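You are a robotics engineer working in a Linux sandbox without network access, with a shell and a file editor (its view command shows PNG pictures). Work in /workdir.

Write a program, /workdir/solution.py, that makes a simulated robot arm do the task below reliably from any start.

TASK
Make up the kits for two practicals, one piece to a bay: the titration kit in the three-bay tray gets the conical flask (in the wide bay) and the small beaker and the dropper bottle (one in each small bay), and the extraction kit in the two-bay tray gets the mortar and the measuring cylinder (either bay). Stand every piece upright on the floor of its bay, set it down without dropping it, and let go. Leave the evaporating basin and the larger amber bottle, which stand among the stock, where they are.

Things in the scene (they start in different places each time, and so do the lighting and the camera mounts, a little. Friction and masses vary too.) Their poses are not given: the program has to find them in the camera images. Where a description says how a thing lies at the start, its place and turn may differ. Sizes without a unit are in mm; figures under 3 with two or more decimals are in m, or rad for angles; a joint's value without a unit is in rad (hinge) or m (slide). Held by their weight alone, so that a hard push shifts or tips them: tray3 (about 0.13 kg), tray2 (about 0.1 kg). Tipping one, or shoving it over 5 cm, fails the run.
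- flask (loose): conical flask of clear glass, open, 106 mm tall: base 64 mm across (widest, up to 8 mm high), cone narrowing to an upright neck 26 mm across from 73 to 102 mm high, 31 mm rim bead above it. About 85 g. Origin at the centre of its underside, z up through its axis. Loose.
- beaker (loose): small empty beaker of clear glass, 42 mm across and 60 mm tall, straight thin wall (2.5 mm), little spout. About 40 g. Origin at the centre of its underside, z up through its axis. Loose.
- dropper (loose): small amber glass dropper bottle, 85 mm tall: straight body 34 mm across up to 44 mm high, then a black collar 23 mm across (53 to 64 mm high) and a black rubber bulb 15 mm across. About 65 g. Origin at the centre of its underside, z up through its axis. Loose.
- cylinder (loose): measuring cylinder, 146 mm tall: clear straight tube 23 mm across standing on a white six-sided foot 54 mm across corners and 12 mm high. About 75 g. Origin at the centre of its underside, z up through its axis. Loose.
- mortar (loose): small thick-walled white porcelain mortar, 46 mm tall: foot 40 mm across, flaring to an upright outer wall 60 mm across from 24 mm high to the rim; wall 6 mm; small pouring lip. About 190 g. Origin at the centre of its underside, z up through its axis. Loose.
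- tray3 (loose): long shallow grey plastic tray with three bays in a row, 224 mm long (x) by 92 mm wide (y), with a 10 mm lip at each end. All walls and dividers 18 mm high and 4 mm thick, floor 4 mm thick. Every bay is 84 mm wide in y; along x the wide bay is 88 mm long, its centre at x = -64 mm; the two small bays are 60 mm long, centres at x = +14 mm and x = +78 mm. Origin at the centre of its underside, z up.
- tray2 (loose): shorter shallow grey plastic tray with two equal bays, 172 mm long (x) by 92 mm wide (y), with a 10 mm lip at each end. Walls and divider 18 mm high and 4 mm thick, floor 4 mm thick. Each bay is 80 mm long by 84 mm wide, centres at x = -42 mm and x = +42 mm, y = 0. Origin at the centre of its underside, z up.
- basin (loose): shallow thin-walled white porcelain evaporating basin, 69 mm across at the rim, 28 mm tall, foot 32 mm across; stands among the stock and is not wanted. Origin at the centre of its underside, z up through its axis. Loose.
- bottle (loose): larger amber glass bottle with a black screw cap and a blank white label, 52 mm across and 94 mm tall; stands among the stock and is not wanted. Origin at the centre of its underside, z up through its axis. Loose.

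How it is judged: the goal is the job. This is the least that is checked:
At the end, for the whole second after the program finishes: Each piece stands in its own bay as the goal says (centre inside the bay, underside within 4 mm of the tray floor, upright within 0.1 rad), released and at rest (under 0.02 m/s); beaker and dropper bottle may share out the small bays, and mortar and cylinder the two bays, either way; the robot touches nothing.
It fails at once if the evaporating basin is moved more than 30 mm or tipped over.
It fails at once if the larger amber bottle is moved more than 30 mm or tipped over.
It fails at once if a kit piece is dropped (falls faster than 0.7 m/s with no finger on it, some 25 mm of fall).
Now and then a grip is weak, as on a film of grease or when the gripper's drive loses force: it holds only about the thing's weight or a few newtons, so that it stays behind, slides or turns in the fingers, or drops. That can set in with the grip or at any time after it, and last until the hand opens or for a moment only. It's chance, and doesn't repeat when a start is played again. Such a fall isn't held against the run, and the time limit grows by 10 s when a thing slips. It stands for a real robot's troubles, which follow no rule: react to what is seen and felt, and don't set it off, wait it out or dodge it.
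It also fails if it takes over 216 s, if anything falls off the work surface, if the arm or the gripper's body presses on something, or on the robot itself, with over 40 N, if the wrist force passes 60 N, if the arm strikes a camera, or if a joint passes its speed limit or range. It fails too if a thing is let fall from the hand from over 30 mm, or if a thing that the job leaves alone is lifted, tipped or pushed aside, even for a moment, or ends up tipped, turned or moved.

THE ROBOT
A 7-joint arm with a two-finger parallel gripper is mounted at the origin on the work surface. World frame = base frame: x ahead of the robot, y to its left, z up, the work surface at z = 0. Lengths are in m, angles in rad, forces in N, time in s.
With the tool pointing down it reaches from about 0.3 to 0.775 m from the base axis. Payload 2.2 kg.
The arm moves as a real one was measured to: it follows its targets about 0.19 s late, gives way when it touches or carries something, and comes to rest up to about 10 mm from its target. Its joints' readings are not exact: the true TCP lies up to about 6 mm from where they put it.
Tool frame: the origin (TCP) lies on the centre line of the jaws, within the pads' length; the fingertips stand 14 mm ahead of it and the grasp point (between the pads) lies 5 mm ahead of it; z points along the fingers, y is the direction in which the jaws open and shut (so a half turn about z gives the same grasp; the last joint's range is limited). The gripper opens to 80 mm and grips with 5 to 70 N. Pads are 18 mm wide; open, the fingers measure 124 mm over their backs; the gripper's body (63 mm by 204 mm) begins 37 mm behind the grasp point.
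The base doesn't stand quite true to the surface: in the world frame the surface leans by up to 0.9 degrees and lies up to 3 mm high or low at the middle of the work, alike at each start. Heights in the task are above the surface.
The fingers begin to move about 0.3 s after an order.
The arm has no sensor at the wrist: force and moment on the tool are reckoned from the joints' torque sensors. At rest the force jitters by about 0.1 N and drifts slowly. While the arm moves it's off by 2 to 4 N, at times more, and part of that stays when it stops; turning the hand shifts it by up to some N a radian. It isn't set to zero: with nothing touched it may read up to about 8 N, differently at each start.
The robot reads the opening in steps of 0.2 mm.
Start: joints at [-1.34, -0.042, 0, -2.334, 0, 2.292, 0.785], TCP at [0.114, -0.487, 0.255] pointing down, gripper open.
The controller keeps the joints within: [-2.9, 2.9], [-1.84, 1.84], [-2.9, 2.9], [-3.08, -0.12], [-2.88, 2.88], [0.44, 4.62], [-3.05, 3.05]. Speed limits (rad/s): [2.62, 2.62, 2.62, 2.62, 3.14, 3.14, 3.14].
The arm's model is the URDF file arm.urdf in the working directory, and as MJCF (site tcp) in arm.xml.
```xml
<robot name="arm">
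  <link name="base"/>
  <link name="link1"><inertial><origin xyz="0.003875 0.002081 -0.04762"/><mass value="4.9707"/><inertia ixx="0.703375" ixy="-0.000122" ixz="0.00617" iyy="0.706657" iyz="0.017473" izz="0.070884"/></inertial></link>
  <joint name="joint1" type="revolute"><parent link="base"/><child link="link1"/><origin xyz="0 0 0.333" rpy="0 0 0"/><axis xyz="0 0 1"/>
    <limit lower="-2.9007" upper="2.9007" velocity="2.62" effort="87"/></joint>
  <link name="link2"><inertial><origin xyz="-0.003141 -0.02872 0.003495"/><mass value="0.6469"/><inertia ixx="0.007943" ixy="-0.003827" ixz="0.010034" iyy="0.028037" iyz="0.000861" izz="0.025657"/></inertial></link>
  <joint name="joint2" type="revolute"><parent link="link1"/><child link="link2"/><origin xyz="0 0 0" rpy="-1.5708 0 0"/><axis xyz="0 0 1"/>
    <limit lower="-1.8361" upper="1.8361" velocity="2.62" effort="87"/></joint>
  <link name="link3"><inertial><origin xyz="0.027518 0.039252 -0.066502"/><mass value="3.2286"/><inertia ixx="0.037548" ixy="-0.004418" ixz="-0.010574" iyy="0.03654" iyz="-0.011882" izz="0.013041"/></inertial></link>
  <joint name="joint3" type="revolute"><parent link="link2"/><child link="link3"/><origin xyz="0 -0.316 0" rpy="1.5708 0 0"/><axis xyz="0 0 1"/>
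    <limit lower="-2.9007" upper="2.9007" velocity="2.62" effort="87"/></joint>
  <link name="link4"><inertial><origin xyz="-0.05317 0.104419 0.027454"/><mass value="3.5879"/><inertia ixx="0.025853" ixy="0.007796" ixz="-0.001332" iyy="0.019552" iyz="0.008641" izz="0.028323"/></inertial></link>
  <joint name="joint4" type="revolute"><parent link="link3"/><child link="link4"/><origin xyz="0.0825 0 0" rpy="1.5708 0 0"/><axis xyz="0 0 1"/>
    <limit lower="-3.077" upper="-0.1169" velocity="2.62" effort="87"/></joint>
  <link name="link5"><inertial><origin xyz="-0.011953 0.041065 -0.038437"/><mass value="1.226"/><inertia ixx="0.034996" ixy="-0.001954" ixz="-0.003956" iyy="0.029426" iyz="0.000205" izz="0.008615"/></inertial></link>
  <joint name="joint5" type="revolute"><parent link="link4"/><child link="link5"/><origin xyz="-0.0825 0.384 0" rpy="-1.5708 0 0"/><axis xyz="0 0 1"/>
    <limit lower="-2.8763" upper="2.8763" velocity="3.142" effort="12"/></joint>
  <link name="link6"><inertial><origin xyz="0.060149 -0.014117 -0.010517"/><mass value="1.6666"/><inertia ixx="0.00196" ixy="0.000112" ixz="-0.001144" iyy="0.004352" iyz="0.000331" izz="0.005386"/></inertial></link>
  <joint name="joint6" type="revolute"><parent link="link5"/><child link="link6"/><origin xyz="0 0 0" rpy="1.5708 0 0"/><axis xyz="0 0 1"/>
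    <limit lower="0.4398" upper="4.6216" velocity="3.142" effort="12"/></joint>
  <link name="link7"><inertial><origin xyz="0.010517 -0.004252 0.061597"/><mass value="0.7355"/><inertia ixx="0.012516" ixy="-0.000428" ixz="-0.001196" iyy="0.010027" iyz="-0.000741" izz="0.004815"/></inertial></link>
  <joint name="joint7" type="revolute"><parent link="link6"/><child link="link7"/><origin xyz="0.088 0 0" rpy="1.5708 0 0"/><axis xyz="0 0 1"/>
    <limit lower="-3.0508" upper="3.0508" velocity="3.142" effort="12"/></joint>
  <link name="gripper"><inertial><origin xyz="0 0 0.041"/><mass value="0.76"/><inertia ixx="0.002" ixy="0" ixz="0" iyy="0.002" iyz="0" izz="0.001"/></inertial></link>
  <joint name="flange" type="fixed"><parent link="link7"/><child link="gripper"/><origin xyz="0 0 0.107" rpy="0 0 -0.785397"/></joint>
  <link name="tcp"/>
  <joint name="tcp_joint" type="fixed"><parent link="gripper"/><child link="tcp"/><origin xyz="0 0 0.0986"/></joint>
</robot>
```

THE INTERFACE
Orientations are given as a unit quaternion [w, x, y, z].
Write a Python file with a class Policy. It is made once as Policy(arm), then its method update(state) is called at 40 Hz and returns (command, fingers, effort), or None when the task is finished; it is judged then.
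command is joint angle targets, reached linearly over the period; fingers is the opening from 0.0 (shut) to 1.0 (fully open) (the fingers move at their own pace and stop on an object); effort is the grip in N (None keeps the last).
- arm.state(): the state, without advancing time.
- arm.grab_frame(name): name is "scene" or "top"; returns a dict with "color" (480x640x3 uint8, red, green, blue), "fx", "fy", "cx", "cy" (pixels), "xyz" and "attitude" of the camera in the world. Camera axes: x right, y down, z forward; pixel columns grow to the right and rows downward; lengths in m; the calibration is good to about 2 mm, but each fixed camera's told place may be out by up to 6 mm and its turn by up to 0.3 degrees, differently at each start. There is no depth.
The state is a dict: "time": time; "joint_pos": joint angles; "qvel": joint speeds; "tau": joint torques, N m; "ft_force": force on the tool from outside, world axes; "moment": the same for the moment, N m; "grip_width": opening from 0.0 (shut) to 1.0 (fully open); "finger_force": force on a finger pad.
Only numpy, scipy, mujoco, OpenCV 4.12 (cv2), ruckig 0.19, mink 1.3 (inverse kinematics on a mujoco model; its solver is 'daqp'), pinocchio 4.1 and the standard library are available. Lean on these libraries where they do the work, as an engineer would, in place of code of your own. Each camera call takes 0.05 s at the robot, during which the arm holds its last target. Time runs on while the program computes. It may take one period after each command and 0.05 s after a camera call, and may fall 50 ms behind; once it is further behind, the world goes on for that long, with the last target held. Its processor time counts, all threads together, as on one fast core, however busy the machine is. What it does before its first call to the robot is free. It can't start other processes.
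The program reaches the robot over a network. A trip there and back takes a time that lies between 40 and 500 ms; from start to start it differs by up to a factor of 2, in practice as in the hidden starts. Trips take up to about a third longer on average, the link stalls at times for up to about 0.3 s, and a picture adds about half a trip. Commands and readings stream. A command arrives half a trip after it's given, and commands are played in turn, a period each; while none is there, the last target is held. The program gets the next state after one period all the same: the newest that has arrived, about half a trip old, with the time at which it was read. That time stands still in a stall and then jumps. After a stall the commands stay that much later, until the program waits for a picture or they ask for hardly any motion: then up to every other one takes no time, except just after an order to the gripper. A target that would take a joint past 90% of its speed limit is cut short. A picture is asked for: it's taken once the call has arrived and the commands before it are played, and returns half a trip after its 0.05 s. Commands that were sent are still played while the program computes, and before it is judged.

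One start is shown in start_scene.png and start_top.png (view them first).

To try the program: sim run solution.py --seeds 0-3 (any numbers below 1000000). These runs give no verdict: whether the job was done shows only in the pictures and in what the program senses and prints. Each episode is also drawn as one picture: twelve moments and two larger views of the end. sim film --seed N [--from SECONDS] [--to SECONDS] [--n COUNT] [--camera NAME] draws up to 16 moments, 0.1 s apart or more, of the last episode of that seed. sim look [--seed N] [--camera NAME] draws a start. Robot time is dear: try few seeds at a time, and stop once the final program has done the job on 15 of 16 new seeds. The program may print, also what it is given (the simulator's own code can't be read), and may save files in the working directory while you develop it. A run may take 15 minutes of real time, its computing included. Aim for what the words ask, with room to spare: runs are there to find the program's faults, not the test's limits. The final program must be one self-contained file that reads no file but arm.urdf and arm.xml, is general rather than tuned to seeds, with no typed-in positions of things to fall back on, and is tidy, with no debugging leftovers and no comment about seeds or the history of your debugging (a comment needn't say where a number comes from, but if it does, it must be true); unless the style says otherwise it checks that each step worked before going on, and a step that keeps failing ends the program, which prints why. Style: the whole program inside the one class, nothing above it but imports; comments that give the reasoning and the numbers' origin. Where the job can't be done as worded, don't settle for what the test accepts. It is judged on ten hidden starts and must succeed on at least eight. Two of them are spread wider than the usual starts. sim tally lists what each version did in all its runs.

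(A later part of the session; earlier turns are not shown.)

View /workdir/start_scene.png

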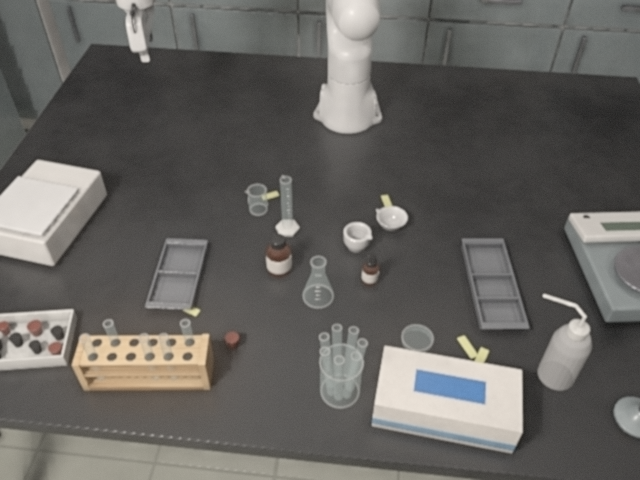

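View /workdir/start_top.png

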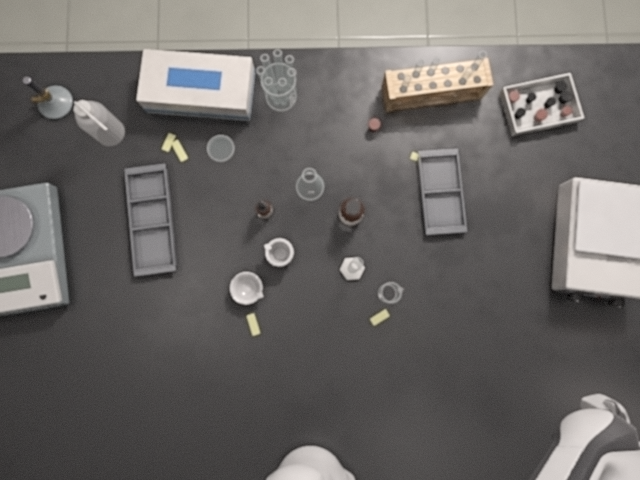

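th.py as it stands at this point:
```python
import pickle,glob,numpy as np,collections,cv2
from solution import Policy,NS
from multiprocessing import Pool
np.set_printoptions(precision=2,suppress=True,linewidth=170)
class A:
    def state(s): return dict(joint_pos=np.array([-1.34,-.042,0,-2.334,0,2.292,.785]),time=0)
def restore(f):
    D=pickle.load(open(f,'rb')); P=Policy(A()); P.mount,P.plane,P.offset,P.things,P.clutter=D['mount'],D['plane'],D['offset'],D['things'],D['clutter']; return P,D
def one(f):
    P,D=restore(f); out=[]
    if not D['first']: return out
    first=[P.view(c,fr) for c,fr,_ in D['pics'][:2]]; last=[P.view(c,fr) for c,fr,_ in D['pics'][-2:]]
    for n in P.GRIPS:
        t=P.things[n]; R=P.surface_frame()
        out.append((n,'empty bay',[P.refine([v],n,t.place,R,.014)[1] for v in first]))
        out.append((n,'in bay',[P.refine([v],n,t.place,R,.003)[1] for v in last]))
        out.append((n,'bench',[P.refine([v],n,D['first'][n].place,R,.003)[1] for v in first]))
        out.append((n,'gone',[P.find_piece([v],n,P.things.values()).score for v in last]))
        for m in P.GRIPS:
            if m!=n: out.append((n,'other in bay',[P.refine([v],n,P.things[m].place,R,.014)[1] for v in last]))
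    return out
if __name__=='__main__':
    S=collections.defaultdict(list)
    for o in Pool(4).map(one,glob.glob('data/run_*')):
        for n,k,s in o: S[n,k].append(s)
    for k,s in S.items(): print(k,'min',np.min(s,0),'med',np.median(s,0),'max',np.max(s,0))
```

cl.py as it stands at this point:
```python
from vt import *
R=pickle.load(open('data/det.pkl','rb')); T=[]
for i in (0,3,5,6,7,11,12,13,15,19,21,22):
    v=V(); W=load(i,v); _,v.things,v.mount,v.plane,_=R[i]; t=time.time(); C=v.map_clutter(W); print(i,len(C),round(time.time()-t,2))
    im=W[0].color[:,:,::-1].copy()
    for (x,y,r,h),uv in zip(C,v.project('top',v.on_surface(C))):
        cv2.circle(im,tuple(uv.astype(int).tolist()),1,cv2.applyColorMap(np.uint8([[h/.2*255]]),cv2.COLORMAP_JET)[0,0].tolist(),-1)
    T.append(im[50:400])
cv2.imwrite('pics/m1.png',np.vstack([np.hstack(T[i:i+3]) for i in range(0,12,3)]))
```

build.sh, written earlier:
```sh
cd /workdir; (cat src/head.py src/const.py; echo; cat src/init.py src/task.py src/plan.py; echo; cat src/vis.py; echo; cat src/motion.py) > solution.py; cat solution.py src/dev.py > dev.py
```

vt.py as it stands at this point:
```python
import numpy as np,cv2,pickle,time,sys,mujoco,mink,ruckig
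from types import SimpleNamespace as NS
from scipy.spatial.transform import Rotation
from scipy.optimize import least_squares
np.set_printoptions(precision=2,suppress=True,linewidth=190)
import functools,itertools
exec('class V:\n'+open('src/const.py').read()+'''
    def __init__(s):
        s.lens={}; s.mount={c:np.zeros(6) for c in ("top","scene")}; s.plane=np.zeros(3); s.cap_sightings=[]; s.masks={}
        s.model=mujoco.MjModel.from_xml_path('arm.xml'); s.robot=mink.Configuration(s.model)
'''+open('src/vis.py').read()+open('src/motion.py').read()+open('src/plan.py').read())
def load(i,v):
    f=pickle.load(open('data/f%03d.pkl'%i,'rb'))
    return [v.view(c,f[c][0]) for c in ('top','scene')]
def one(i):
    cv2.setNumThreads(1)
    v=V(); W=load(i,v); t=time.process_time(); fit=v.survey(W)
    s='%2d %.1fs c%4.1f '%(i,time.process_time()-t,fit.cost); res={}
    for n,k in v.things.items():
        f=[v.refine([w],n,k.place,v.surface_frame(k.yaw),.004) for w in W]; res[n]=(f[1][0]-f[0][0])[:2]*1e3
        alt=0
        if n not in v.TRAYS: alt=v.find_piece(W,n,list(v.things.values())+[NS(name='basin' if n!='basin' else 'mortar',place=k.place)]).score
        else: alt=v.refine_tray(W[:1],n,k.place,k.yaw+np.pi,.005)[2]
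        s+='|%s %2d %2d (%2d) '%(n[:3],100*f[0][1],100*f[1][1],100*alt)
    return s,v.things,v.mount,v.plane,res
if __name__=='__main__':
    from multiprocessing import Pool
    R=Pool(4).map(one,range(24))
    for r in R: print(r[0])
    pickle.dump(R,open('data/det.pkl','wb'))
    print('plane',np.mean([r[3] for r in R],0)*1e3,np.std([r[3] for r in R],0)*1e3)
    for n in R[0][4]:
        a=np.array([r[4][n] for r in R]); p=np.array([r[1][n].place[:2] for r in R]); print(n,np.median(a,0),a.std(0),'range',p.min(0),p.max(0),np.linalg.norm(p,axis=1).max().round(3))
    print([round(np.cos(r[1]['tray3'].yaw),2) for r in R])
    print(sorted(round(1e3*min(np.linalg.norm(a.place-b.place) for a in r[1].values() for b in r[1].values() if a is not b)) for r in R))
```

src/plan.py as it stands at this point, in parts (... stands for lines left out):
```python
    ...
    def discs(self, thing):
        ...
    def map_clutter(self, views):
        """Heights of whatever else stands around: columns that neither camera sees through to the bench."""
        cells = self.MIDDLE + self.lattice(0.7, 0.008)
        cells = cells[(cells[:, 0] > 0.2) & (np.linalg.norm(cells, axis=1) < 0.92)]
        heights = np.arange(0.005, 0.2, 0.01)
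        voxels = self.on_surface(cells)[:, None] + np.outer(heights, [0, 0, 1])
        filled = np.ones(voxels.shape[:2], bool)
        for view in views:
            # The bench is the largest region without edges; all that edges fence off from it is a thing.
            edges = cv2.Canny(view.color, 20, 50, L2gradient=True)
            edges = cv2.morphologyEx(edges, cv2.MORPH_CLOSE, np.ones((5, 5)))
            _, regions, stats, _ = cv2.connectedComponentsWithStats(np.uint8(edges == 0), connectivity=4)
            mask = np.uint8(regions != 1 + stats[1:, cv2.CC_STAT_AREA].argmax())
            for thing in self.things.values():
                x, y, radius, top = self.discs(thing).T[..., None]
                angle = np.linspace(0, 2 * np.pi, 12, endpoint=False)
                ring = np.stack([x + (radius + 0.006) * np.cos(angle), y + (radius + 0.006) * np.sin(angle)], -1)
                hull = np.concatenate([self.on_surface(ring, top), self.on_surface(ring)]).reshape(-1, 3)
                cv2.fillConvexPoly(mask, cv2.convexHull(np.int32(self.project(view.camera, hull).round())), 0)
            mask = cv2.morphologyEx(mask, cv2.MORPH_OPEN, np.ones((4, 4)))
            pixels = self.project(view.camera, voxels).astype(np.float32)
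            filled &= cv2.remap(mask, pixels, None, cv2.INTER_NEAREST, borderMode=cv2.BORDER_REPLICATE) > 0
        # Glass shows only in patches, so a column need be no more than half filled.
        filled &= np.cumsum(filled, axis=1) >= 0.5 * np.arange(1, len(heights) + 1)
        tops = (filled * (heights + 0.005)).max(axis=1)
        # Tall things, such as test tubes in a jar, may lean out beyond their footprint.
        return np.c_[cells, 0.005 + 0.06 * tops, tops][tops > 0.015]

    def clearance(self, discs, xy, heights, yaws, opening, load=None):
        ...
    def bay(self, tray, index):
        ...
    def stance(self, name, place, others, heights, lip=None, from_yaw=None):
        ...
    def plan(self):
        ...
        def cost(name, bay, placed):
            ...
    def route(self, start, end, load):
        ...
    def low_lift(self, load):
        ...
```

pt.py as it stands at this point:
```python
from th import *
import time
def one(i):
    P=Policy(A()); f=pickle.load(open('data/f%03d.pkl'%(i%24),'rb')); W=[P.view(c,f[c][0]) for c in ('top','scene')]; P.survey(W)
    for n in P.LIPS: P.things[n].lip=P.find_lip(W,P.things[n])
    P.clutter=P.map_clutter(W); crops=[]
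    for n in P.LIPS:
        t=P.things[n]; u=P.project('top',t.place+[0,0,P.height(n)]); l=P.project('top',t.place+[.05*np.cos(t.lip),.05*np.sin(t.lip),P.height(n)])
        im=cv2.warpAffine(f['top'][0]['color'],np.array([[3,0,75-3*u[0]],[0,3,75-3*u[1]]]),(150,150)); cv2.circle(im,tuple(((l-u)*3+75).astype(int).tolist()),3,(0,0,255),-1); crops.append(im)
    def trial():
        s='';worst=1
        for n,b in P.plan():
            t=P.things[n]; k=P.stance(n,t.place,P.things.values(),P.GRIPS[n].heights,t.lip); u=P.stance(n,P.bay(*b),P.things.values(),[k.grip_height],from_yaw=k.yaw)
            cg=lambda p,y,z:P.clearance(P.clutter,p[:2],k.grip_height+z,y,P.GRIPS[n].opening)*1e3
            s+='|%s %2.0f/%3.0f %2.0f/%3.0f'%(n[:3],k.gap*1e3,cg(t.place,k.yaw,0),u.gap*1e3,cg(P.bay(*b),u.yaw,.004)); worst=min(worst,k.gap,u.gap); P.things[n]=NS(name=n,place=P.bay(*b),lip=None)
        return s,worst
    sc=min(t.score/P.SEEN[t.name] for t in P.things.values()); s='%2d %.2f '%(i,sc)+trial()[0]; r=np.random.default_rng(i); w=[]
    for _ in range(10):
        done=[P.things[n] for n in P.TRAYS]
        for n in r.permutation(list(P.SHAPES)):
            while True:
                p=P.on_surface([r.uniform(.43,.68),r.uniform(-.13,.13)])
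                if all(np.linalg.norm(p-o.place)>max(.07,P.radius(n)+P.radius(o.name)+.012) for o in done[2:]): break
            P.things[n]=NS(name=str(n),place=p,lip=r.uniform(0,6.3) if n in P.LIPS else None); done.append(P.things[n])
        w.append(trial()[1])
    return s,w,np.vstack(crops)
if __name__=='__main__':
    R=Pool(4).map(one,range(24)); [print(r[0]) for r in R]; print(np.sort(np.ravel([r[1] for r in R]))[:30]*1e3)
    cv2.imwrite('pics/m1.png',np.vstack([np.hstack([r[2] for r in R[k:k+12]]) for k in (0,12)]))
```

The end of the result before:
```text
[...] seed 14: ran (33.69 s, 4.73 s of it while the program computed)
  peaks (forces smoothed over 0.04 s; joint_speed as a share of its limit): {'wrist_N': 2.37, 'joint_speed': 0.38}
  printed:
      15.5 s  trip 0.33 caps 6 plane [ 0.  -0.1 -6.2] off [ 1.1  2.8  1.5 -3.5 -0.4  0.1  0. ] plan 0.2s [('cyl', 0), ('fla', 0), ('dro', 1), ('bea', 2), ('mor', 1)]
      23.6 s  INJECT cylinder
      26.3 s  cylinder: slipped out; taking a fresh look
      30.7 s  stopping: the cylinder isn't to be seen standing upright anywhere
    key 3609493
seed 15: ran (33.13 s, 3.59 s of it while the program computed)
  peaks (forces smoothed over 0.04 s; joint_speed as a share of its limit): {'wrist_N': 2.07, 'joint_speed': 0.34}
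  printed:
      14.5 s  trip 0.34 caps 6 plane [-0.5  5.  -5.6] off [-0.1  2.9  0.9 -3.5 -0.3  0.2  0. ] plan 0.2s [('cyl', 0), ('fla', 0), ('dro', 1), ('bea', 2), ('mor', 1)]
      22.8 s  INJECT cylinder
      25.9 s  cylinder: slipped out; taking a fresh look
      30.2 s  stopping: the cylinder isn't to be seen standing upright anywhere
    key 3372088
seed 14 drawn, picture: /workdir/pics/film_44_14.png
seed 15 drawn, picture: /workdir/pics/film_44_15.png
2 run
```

```bash
cd /workdir; sim film --seed 14 --from 23.9 --to 25.4 --n 8 --camera scene; python - <<'E'
import pickle,cv2,numpy as np
T=[]
for k in ('3609493','3372088'):
    D=pickle.load(open('data/run_%s.pkl'%k,'rb')); T.append(np.hstack([cv2.resize(f['color'][100:370,130:520,::-1],None,fx=2.2,fy=2.2,interpolation=cv2.INTER_CUBIC) for c,f,_ in D['pics'][-2:]]))
cv2.imwrite('pics/m1.png',np.vstack(T))
E
ls -t pics | head -3
```

View /workdir/pics/m1.png

View /workdir/pics/part_2_14.png

```text
picture: /workdir/pics/part_2_14.png
m1.png
part_2_14.png
film_44_15.png
```

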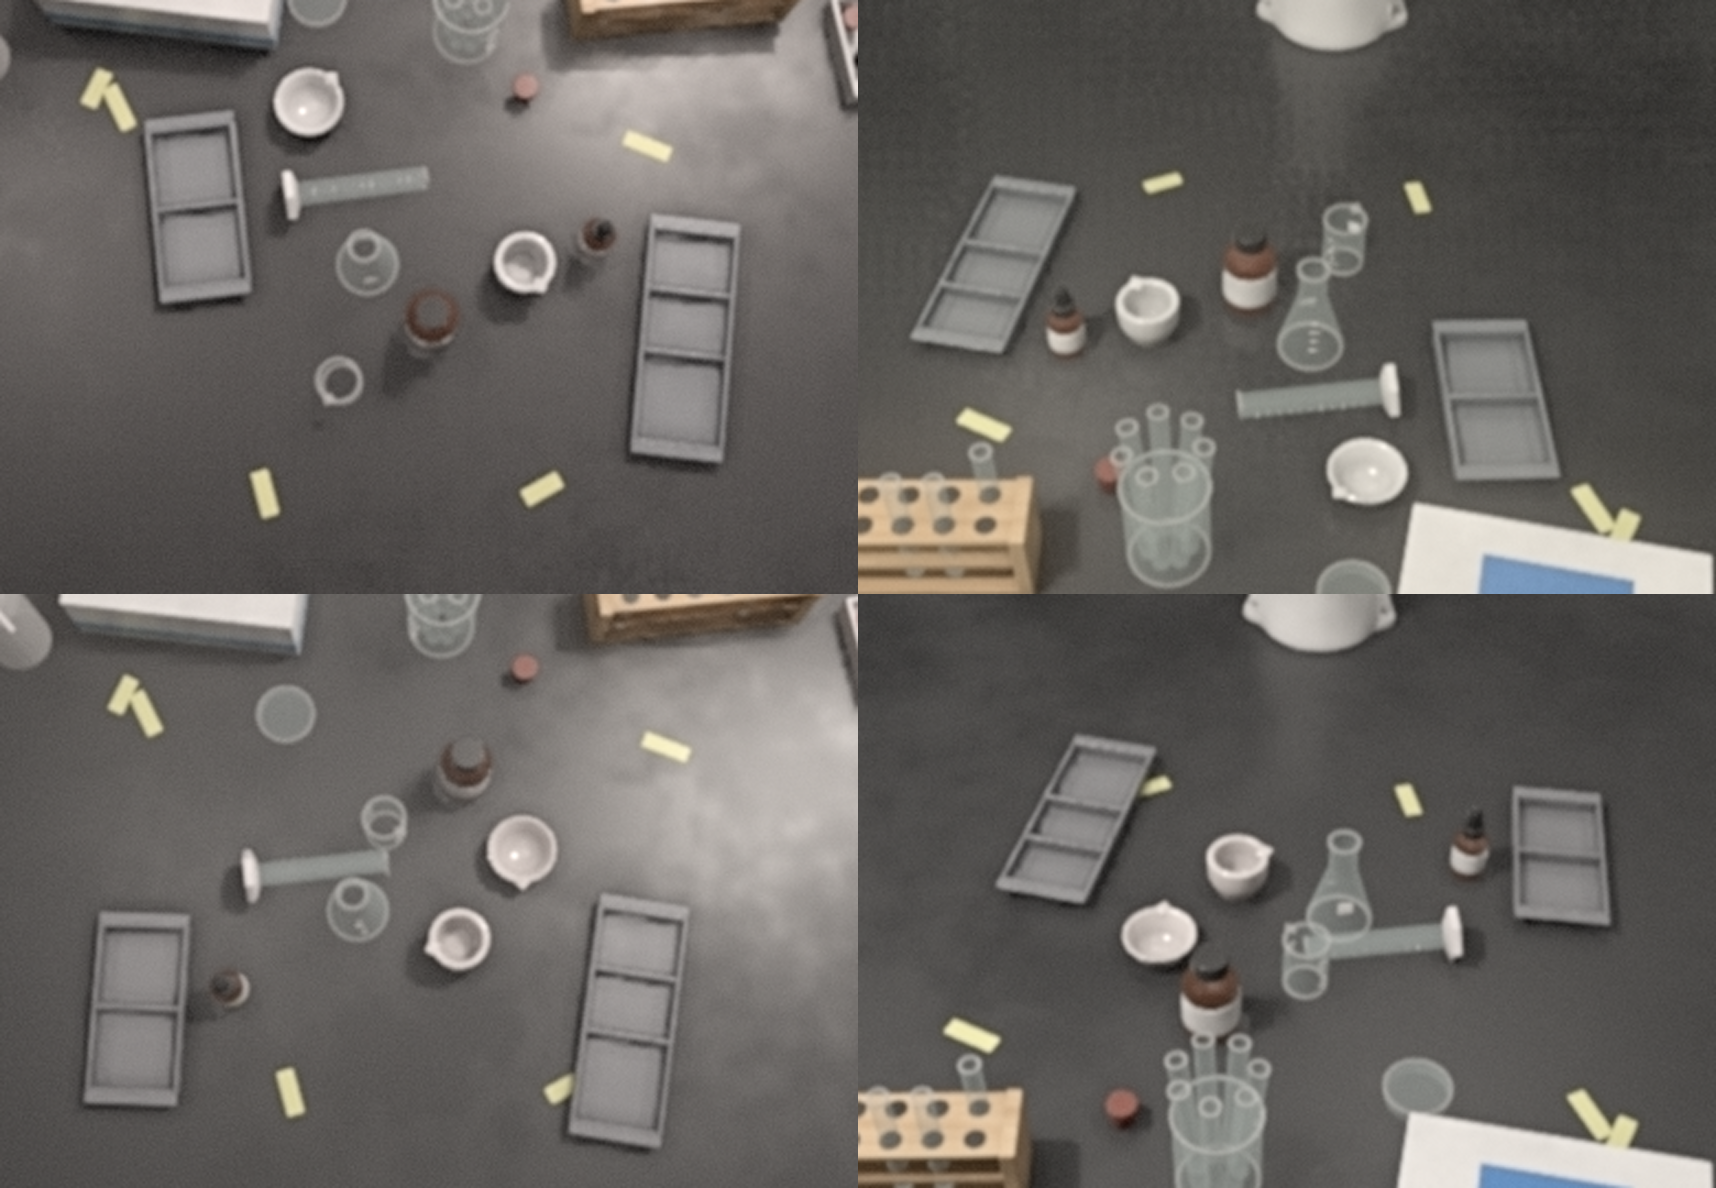

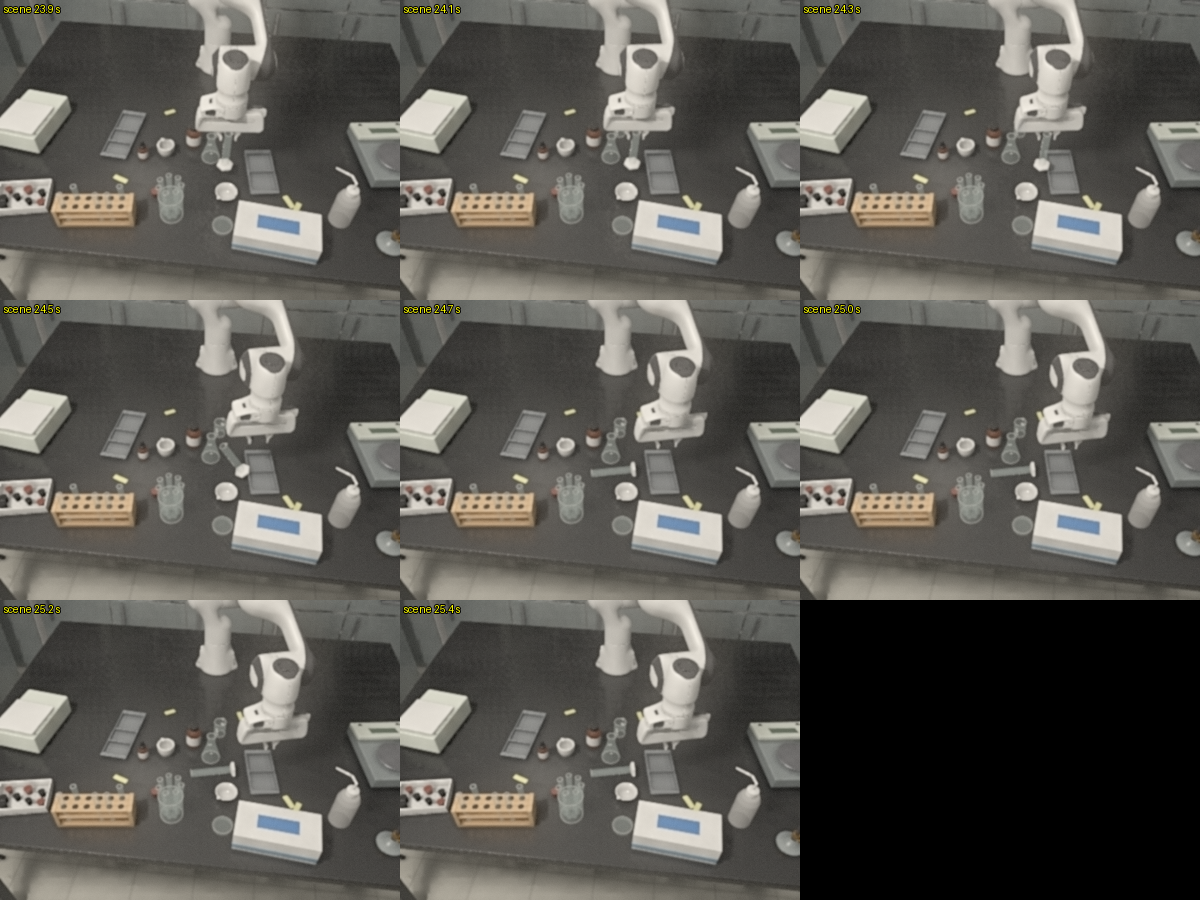

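```bash
cd /workdir; sed -i 's/s.cur\[1\])>.04/s.cur[1])>.0005/; s/s.n=22/s.n=20/' inject.py; (sim run inject.py --seeds 16,17 | grep -v " \. " > o1) & cat > s13.py <<'E'
from th import *
P=Policy(A()); f=pickle.load(open('data/f013.pkl','rb')); W=[P.view(c,f[c][0]) for c in ('top','scene')]; P.survey(W); P.clutter=P.map_clutter(W)
for n in P.LIPS: P.things[n].lip=P.find_lip(W,P.things[n])
t=P.things['mortar']; print(t.place,t.lip,P.things['basin'].place-t.place)
for y in np.arange(-1.5,1.6,.2): print(round(y,1),[int(1e3*P.clearance(d,t.place[:2],h,y,.08)) for h in (.035,.043) for d in (P.discs(P.things['basin']),P.clutter)],abs(np.sin(t.lip-y))>.766)
print(P.stance('mortar',t.place,[P.things['basin']],P.GRIPS['mortar'].heights,t.lip))
c=P.clutter[np.linalg.norm(P.clutter[:,:2]-t.place[:2],axis=1)<.2]; im=np.zeros((800,800,3),np.uint8); U=lambda p:(int(400-(p[1]-t.place[1])*2e3),int(500-(p[0]-t.place[0])*2e3))
for d in sorted(np.r_[c,P.discs(t),P.discs(P.things['basin'])].tolist(),key=lambda d:d[3]): cv2.circle(im,U(d),int(d[2]*2e3),cv2.applyColorMap(np.uint8([[d[3]/.2*255]]),cv2.COLORMAP_JET)[0,0].tolist(),-1)
a,b=np.meshgrid(np.arange(800),np.arange(800)); X=np.stack([t.place[0]+(500-b)/2e3,t.place[1]+(400-a)/2e3,a*0+.15],-1)
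cv2.imwrite('pics/m1.png',np.hstack([im,cv2.remap(f['top'][0]['color'],P.project('top',X).astype(np.float32),None,1)[:,:,::-1]]))
E
python s13.py; wait; cat o1
```

View /workdir/pics/m1.png

```text
[0.7  0.01 0.  ] 4.4505895925855405 [ 0.01  0.11 -0.  ]
-1.5 [46, -16, 50, -16] False
-1.3 [44, -16, 50, -16] False
-1.1 [44, -16, 50, -16] False
-0.9 [38, -16, 38, -16] True
-0.7 [27, -16, 27, -16] True
-0.5 [19, -16, 22, -16] True
-0.3 [16, -16, 22, -16] True
-0.1 [17, -16, 22, -16] True
0.1 [16, -16, 22, -16] True
0.3 [19, -16, 22, -16] True
0.5 [26, -16, 26, -16] False
0.7 [37, -16, 37, -16] False
0.9 [44, -16, 49, -16] False
1.1 [44, -16, 50, -16] False
1.3 [46, -16, 50, -16] False
1.5 [47, -16, 50, -16] False
namespace(yaw=np.float64(0.5007408581581003), grip_height=np.float64(0.035), cost=np.float64(2.7875066426097224), gap=np.float64(0.02697863683644538))
seed 16: ran (28.73 s, 3.43 s of it while the program computed)
  peaks (forces smoothed over 0.04 s; joint_speed as a share of its limit): {'wrist_N': 2.0, 'joint_speed': 0.37}
  printed:
      12.8 s  trip 0.25 caps 6 plane [ 1.1  4.1 -2.3] off [ 0.4  3.7  0.1 -4.2 -0.  -0.1  0. ] plan 0.2s [('cyl', 0), ('fla', 0), ('dro', 1), ('mor', 1), ('bea', 2)]
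      20.6 s  INJECT cylinder
      23.1 s  cylinder: slipped out; taking a fresh look
      26.3 s  stopping: the cylinder isn't to be seen standing upright anywhere
    key 3392874
seed 17: ran (57.86 s, 2.88 s of it while the program computed)
  peaks (forces smoothed over 0.04 s; joint_speed as a share of its limit): {'wrist_N': 5.67, 'joint_speed': 0.36}
  printed:
      11.8 s  trip 0.21 caps 6 plane [ 0.2 -6.1  0.8] off [ 0.5  2.9  0.8 -3.4 -0.2 -0.1  0. ] plan 0.1s [('cyl', 0), ('fla', 0), ('dro', 2), ('bea', 1), ('mor', 1)]
      19.0 s  INJECT cylinder
      21.5 s  cylinder: slipped out; taking a fresh look
      41.5 s  cylinder: stands in bay 1 of tray2, 3 mm from its middle
      49.0 s  INJECT flask
      51.6 s  flask: slipped out; taking a fresh look
      55.5 s  stopping: the flask isn't to be seen standing upright anywhere
    key 3678109
seed 16 drawn, picture: /workdir/pics/film_46_16.png
seed 17 drawn, picture: /workdir/pics/film_46_17.png
2 run
```

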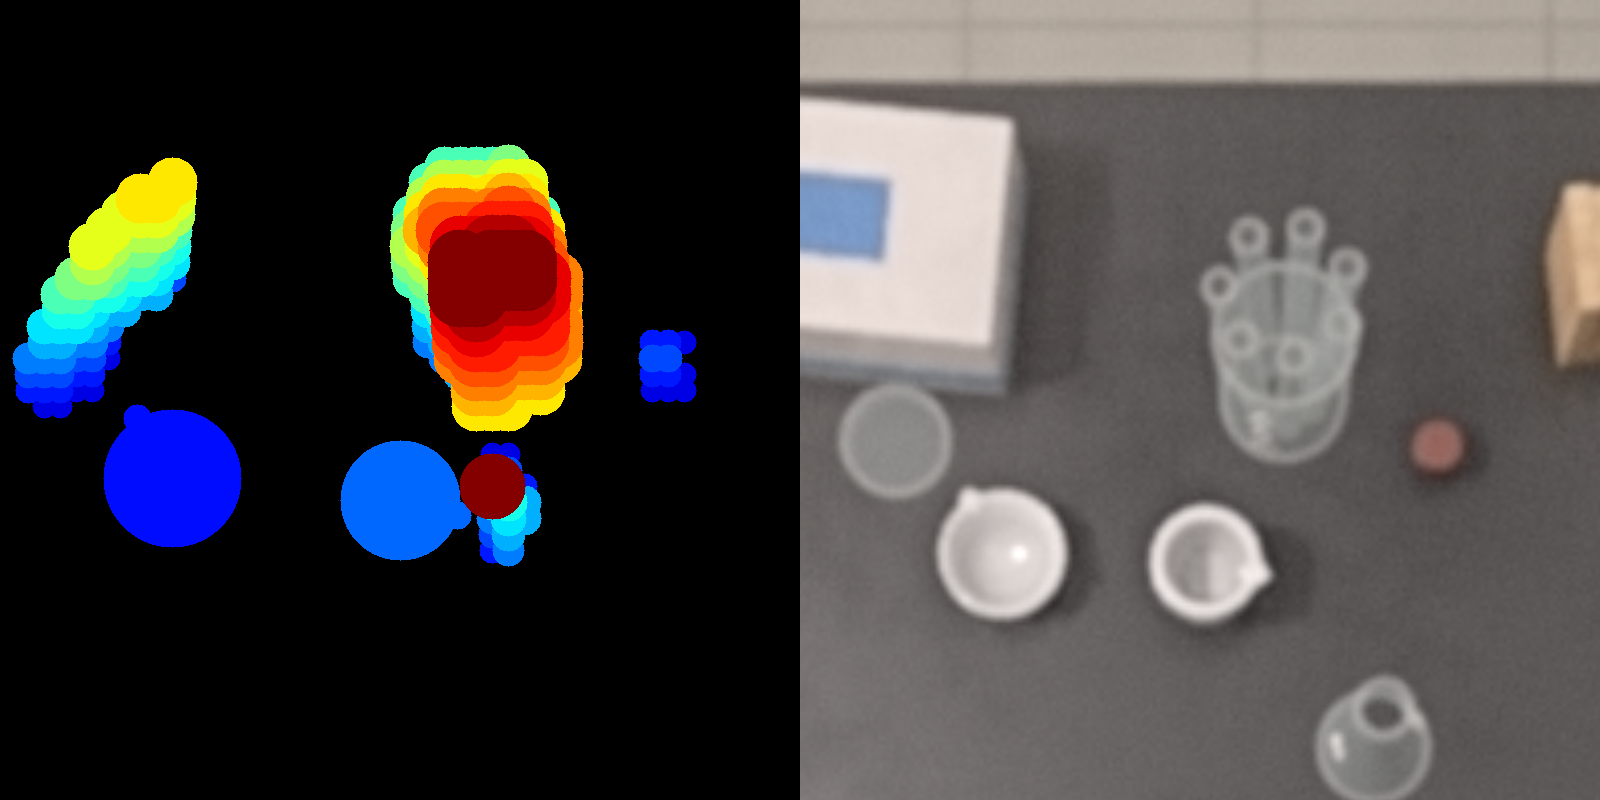

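```bash
cd /workdir; sim film --seed 17 --from 49.3 --to 50.3 --n 9 --camera scene; python - <<'E'
import pickle,cv2,numpy as np
T=[]
for k in ('3392874','3678109'):
    D=pickle.load(open('data/run_%s.pkl'%k,'rb')); T.append(np.hstack([cv2.resize(f['color'][100:370,130:520,::-1],None,fx=1.8,fy=1.8,interpolation=cv2.INTER_CUBIC) for c,f,_ in D['pics'][-2:]]))
cv2.imwrite('pics/m1.png',np.vstack(T))
E
```

View /workdir/pics/m1.png

View /workdir/pics/part_3_17.png

```text
picture: /workdir/pics/part_3_17.png
```

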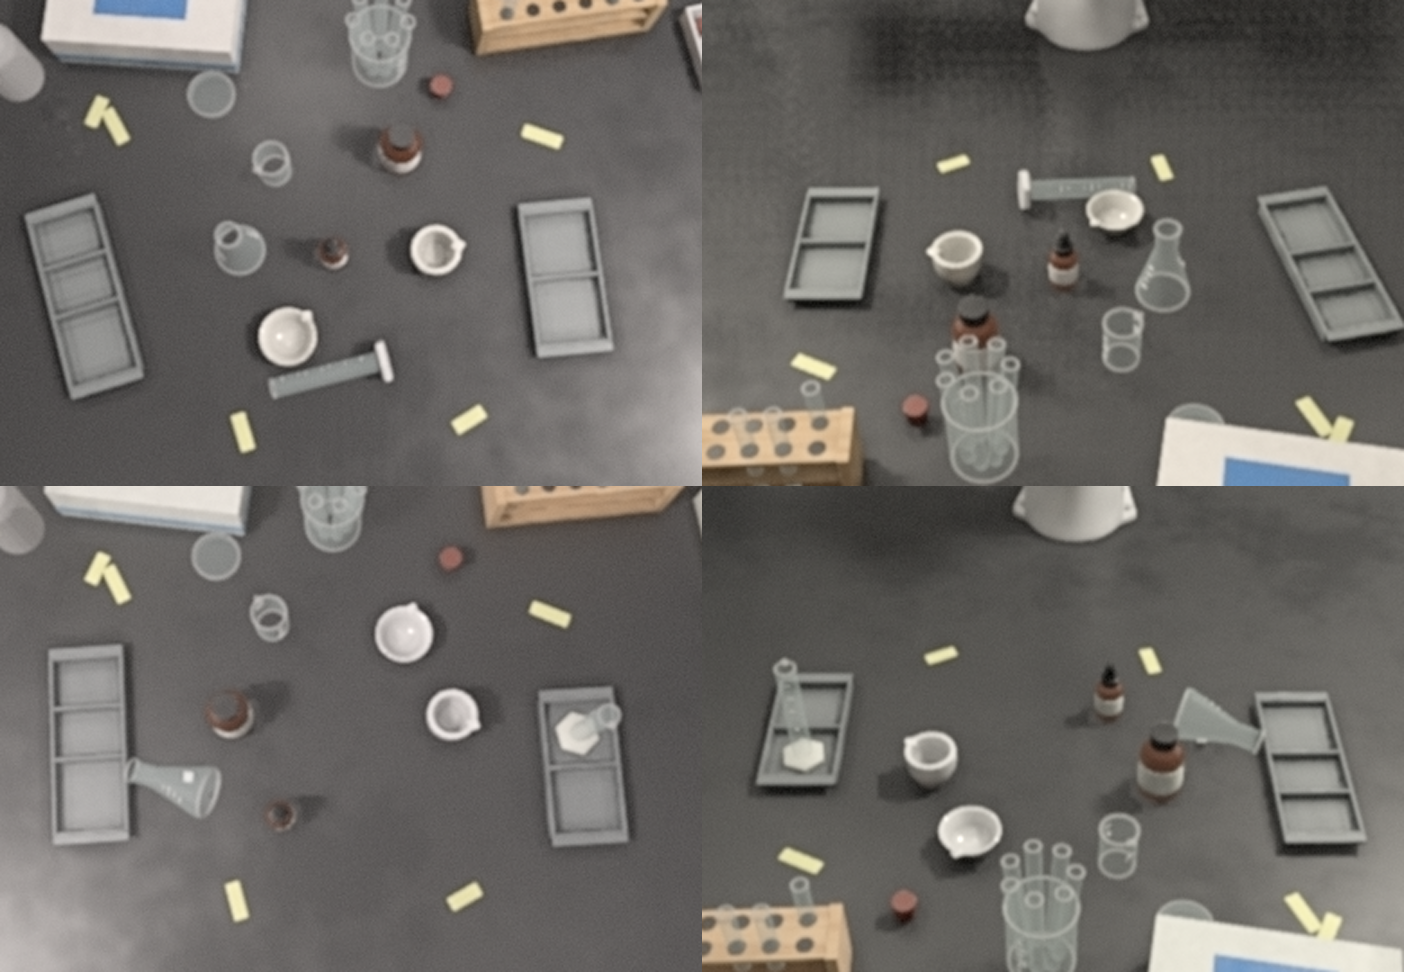

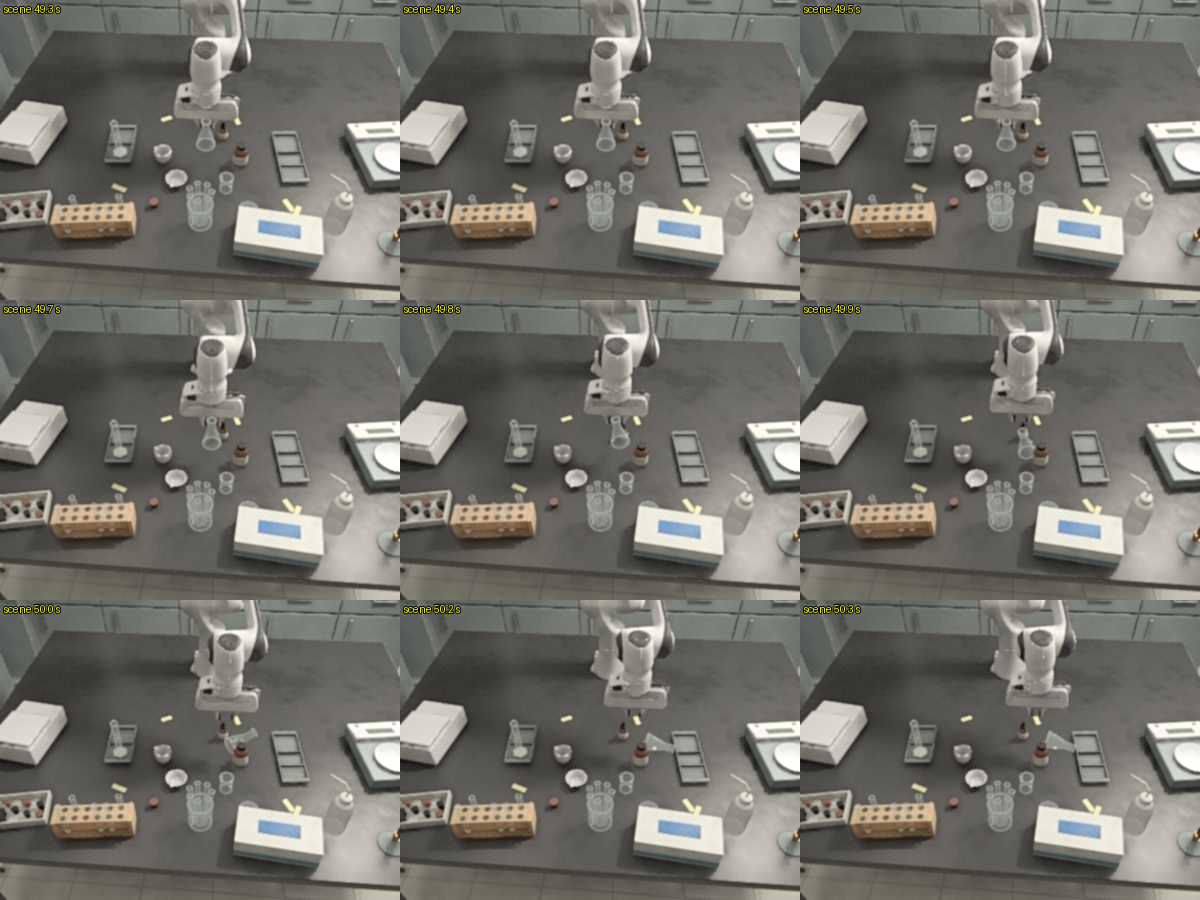

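```bash
cd /workdir; python - <<'E'
s=open('src/plan.py').read()
s=s.replace('''            for thing in self.things.values():
                x, y, radius''','''            if view.camera == "top":
                # From above, what is darker than the bench is shadow.
                mask[view.grey < 0.95 * np.median(view.grey[mask == 0])] = 0
            for thing in self.things.values():
                x, y, radius''')
s=s.replace('''        heights = np.arange(0.005''','''        for name in self.SHAPES:
            # Right beside a piece, its shadow or reflection would pass for clutter.
            cells = cells[np.linalg.norm(cells - self.things[name].place[:2], axis=1) > self.radius(name) + 0.02]
        heights = np.arange(0.005''')
open('src/plan.py','w').write(s)
E
sh build.sh; OMP_NUM_THREADS=1 python pt.py | cut -c 1-200; cat > cl.py <<'E'
from th import *
def one(i):
    P=Policy(A()); f=pickle.load(open('data/f%03d.pkl'%i,'rb')); W=[P.view(c,f[c][0]) for c in ('top','scene')]; P.survey(W); C=P.map_clutter(W); im=W[0].color[:,:,::-1].copy()
    for (x,y,r,h),uv in zip(C,P.project('top',P.on_surface(C))): cv2.circle(im,tuple(uv.astype(int).tolist()),1,cv2.applyColorMap(np.uint8([[h/.2*255]]),cv2.COLORMAP_JET)[0,0].tolist(),-1)
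    return im[60:340]
if __name__=='__main__':
    T=Pool(4).map(one,(0,3,5,6,7,11,12,13,15,19,21,22)); cv2.imwrite('pics/m1.png',np.vstack([np.hstack(T[i:i+3]) for i in range(0,12,3)]))
E
OMP_NUM_THREADS=1 python cl.py
```

View /workdir/pics/m1.png

```text
 0 1.57 |fla 33/ 50 50/ 50|dro 50/ 25 34/ 50|bea 31/ 41 20/ 50|mor 50/ 49 12/ 43|cyl 50/ 50 50/ 29
 1 1.50 |cyl 42/ 50 50/ 50|fla 34/ 50 50/ 50|dro 50/ 50 30/ 50|mor 38/ 50 12/ 50|bea 50/ 50 20/ 50
 2 1.21 |cyl 49/ 48 50/ 48|fla 50/ 50 50/ 50|dro 24/ 50 40/ 45|bea 50/ 41 17/ 50|mor 33/ 50 12/ 42
 3 1.58 |cyl 46/ 50 50/ 50|fla 50/ 50 50/ 50|dro  8/  5 30/ 50|bea 22/ 34 20/ 50|mor 40/ 50 12/ 50
 4 1.39 |cyl 50/ 50 50/ 50|fla 50/ 50 50/ 50|dro 50/ 38 30/ 45|mor 50/ 50 12/ 50|bea 50/ 23 20/ 41
 5 1.61 |fla 25/ 50 50/ 50|dro 50/ 50 40/ 40|bea 15/ 50 21/ 43|mor 50/  8 20/ 42|cyl 50/ 50 50/ 40
 6 1.55 |cyl 50/ 50 50/ 29|fla 50/ 50 50/ 50|dro 36/ 50 30/ 50|mor 27/ 42 12/ 34|bea 43/ 50 20/ 50
 7 1.63 |cyl 50/ 50 50/ 50|fla 50/ 37 50/ 50|dro 50/ 50 40/ 41|bea 50/ 43 19/ 26|mor 50/ 21 12/ 50
 8 1.58 |cyl 50/ 50 50/ 39|fla 39/ 50 50/ 50|dro 27/ 29 30/ 50|mor 50/ 50 12/ 50|bea 50/ 50 20/ 50
 9 1.43 |cyl 50/ 50 50/ 50|fla 40/ 50 50/ 50|dro 28/ 50 34/ 50|bea 50/ 50 20/ 50|mor 50/ 32 12/ 50
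10 1.38 |cyl 50/ 50 50/ 50|fla 32/ 50 50/ 50|dro 50/ 50 40/ 50|bea 19/ 28 20/ 50|mor 44/ 37 12/ 50
11 1.25 |cyl 50/ 41 50/ 39|fla 33/ 50 50/ 50|dro 36/ 50 29/ 50|bea 35/ 50 20/ 50|mor 50/ 50 12/ 29
12 1.38 |cyl 50/ 50 50/ 29|fla 31/ 50 50/ 38|dro 48/ 50 40/ 12|bea 50/ 44 17/ 30|mor 50/ 50 12/ 32
13 1.41 |cyl 50/ 50 50/ 30|fla 41/ 50 50/ 50|dro 36/ 50 29/ 50|mor 44/  0 12/ 28|bea 35/ 50 20/ 50
14 1.52 |cyl 50/ 50 50/ 50|fla 31/ 50 50/ 50|dro 25/ 49 30/ 50|bea 30/ 50 20/ 50|mor 27/ 50 12/ 50
15 1.49 |cyl 42/ 50 50/ 50|fla 36/ 50 50/ 50|dro 30/ 50 30/ 50|bea 29/ 41 20/ 50|mor 44/ 50 12/ 50
16 1.52 |cyl 50/ 50 50/ 50|fla 40/ 50 50/ 50|dro 50/ 50 29/ 50|bea 50/ 50 20/ 50|mor 35/ 50 12/ 50
17 1.44 |cyl 50/ 50 50/ 50|fla 31/ 50 50/ 50|dro 50/ 50 40/ 50|bea 50/ 23 20/ 50|mor 50/ 50 12/ 50
18 1.13 |cyl 50/ 35 50/ 50|fla 50/ 50 50/ 50|dro 50/ 50 40/ 43|mor 50/ 20 12/ 50|bea 50/ 50 20/ 50
19 1.31 |cyl 50/ 50 50/ 39|fla 31/ 50 50/ 50|dro 30/ 50 40/ 50|bea 25/ 36 20/ 50|mor 48/ 50 12/ 34
20 1.45 |cyl 50/ 50 50/ 50|fla 28/ 50 50/ 48|dro 50/ 50 39/ 24|bea 38/ 17 11/ 18|mor 44/ 50 12/ 50
21 1.31 |fla 33/ 50 50/ 42|dro 21/  1 40/ 29|bea 27/ 50 16/ 36|mor 37/ 50 12/ 29|cyl 47/ 50 50/ 27
22 1.51 |cyl 50/ 50 50/ 50|fla 50/ 50 50/ 50|dro 49/ 50 30/ 45|mor 50/ 50 12/ 50|bea 27/ 21 20/ 50
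23 1.51 |fla 50/ 50 50/ 50|dro 17/ 25 40/ 50|bea 23/ 50 18/ 50|mor 50/ 50 12/ 37|cyl 50/ 50 50/ 27
[ 5.6   6.85  7.31  7.89  8.01  8.1   9.02  9.22  9.9  10.   10.   10.   10.   10.25 10.81 10.81 10.93 10.93 10.93 10.93 10.93 10.93 10.93 10.93 10.93 10.93 10.93 11.
 11.   11.  ]
```

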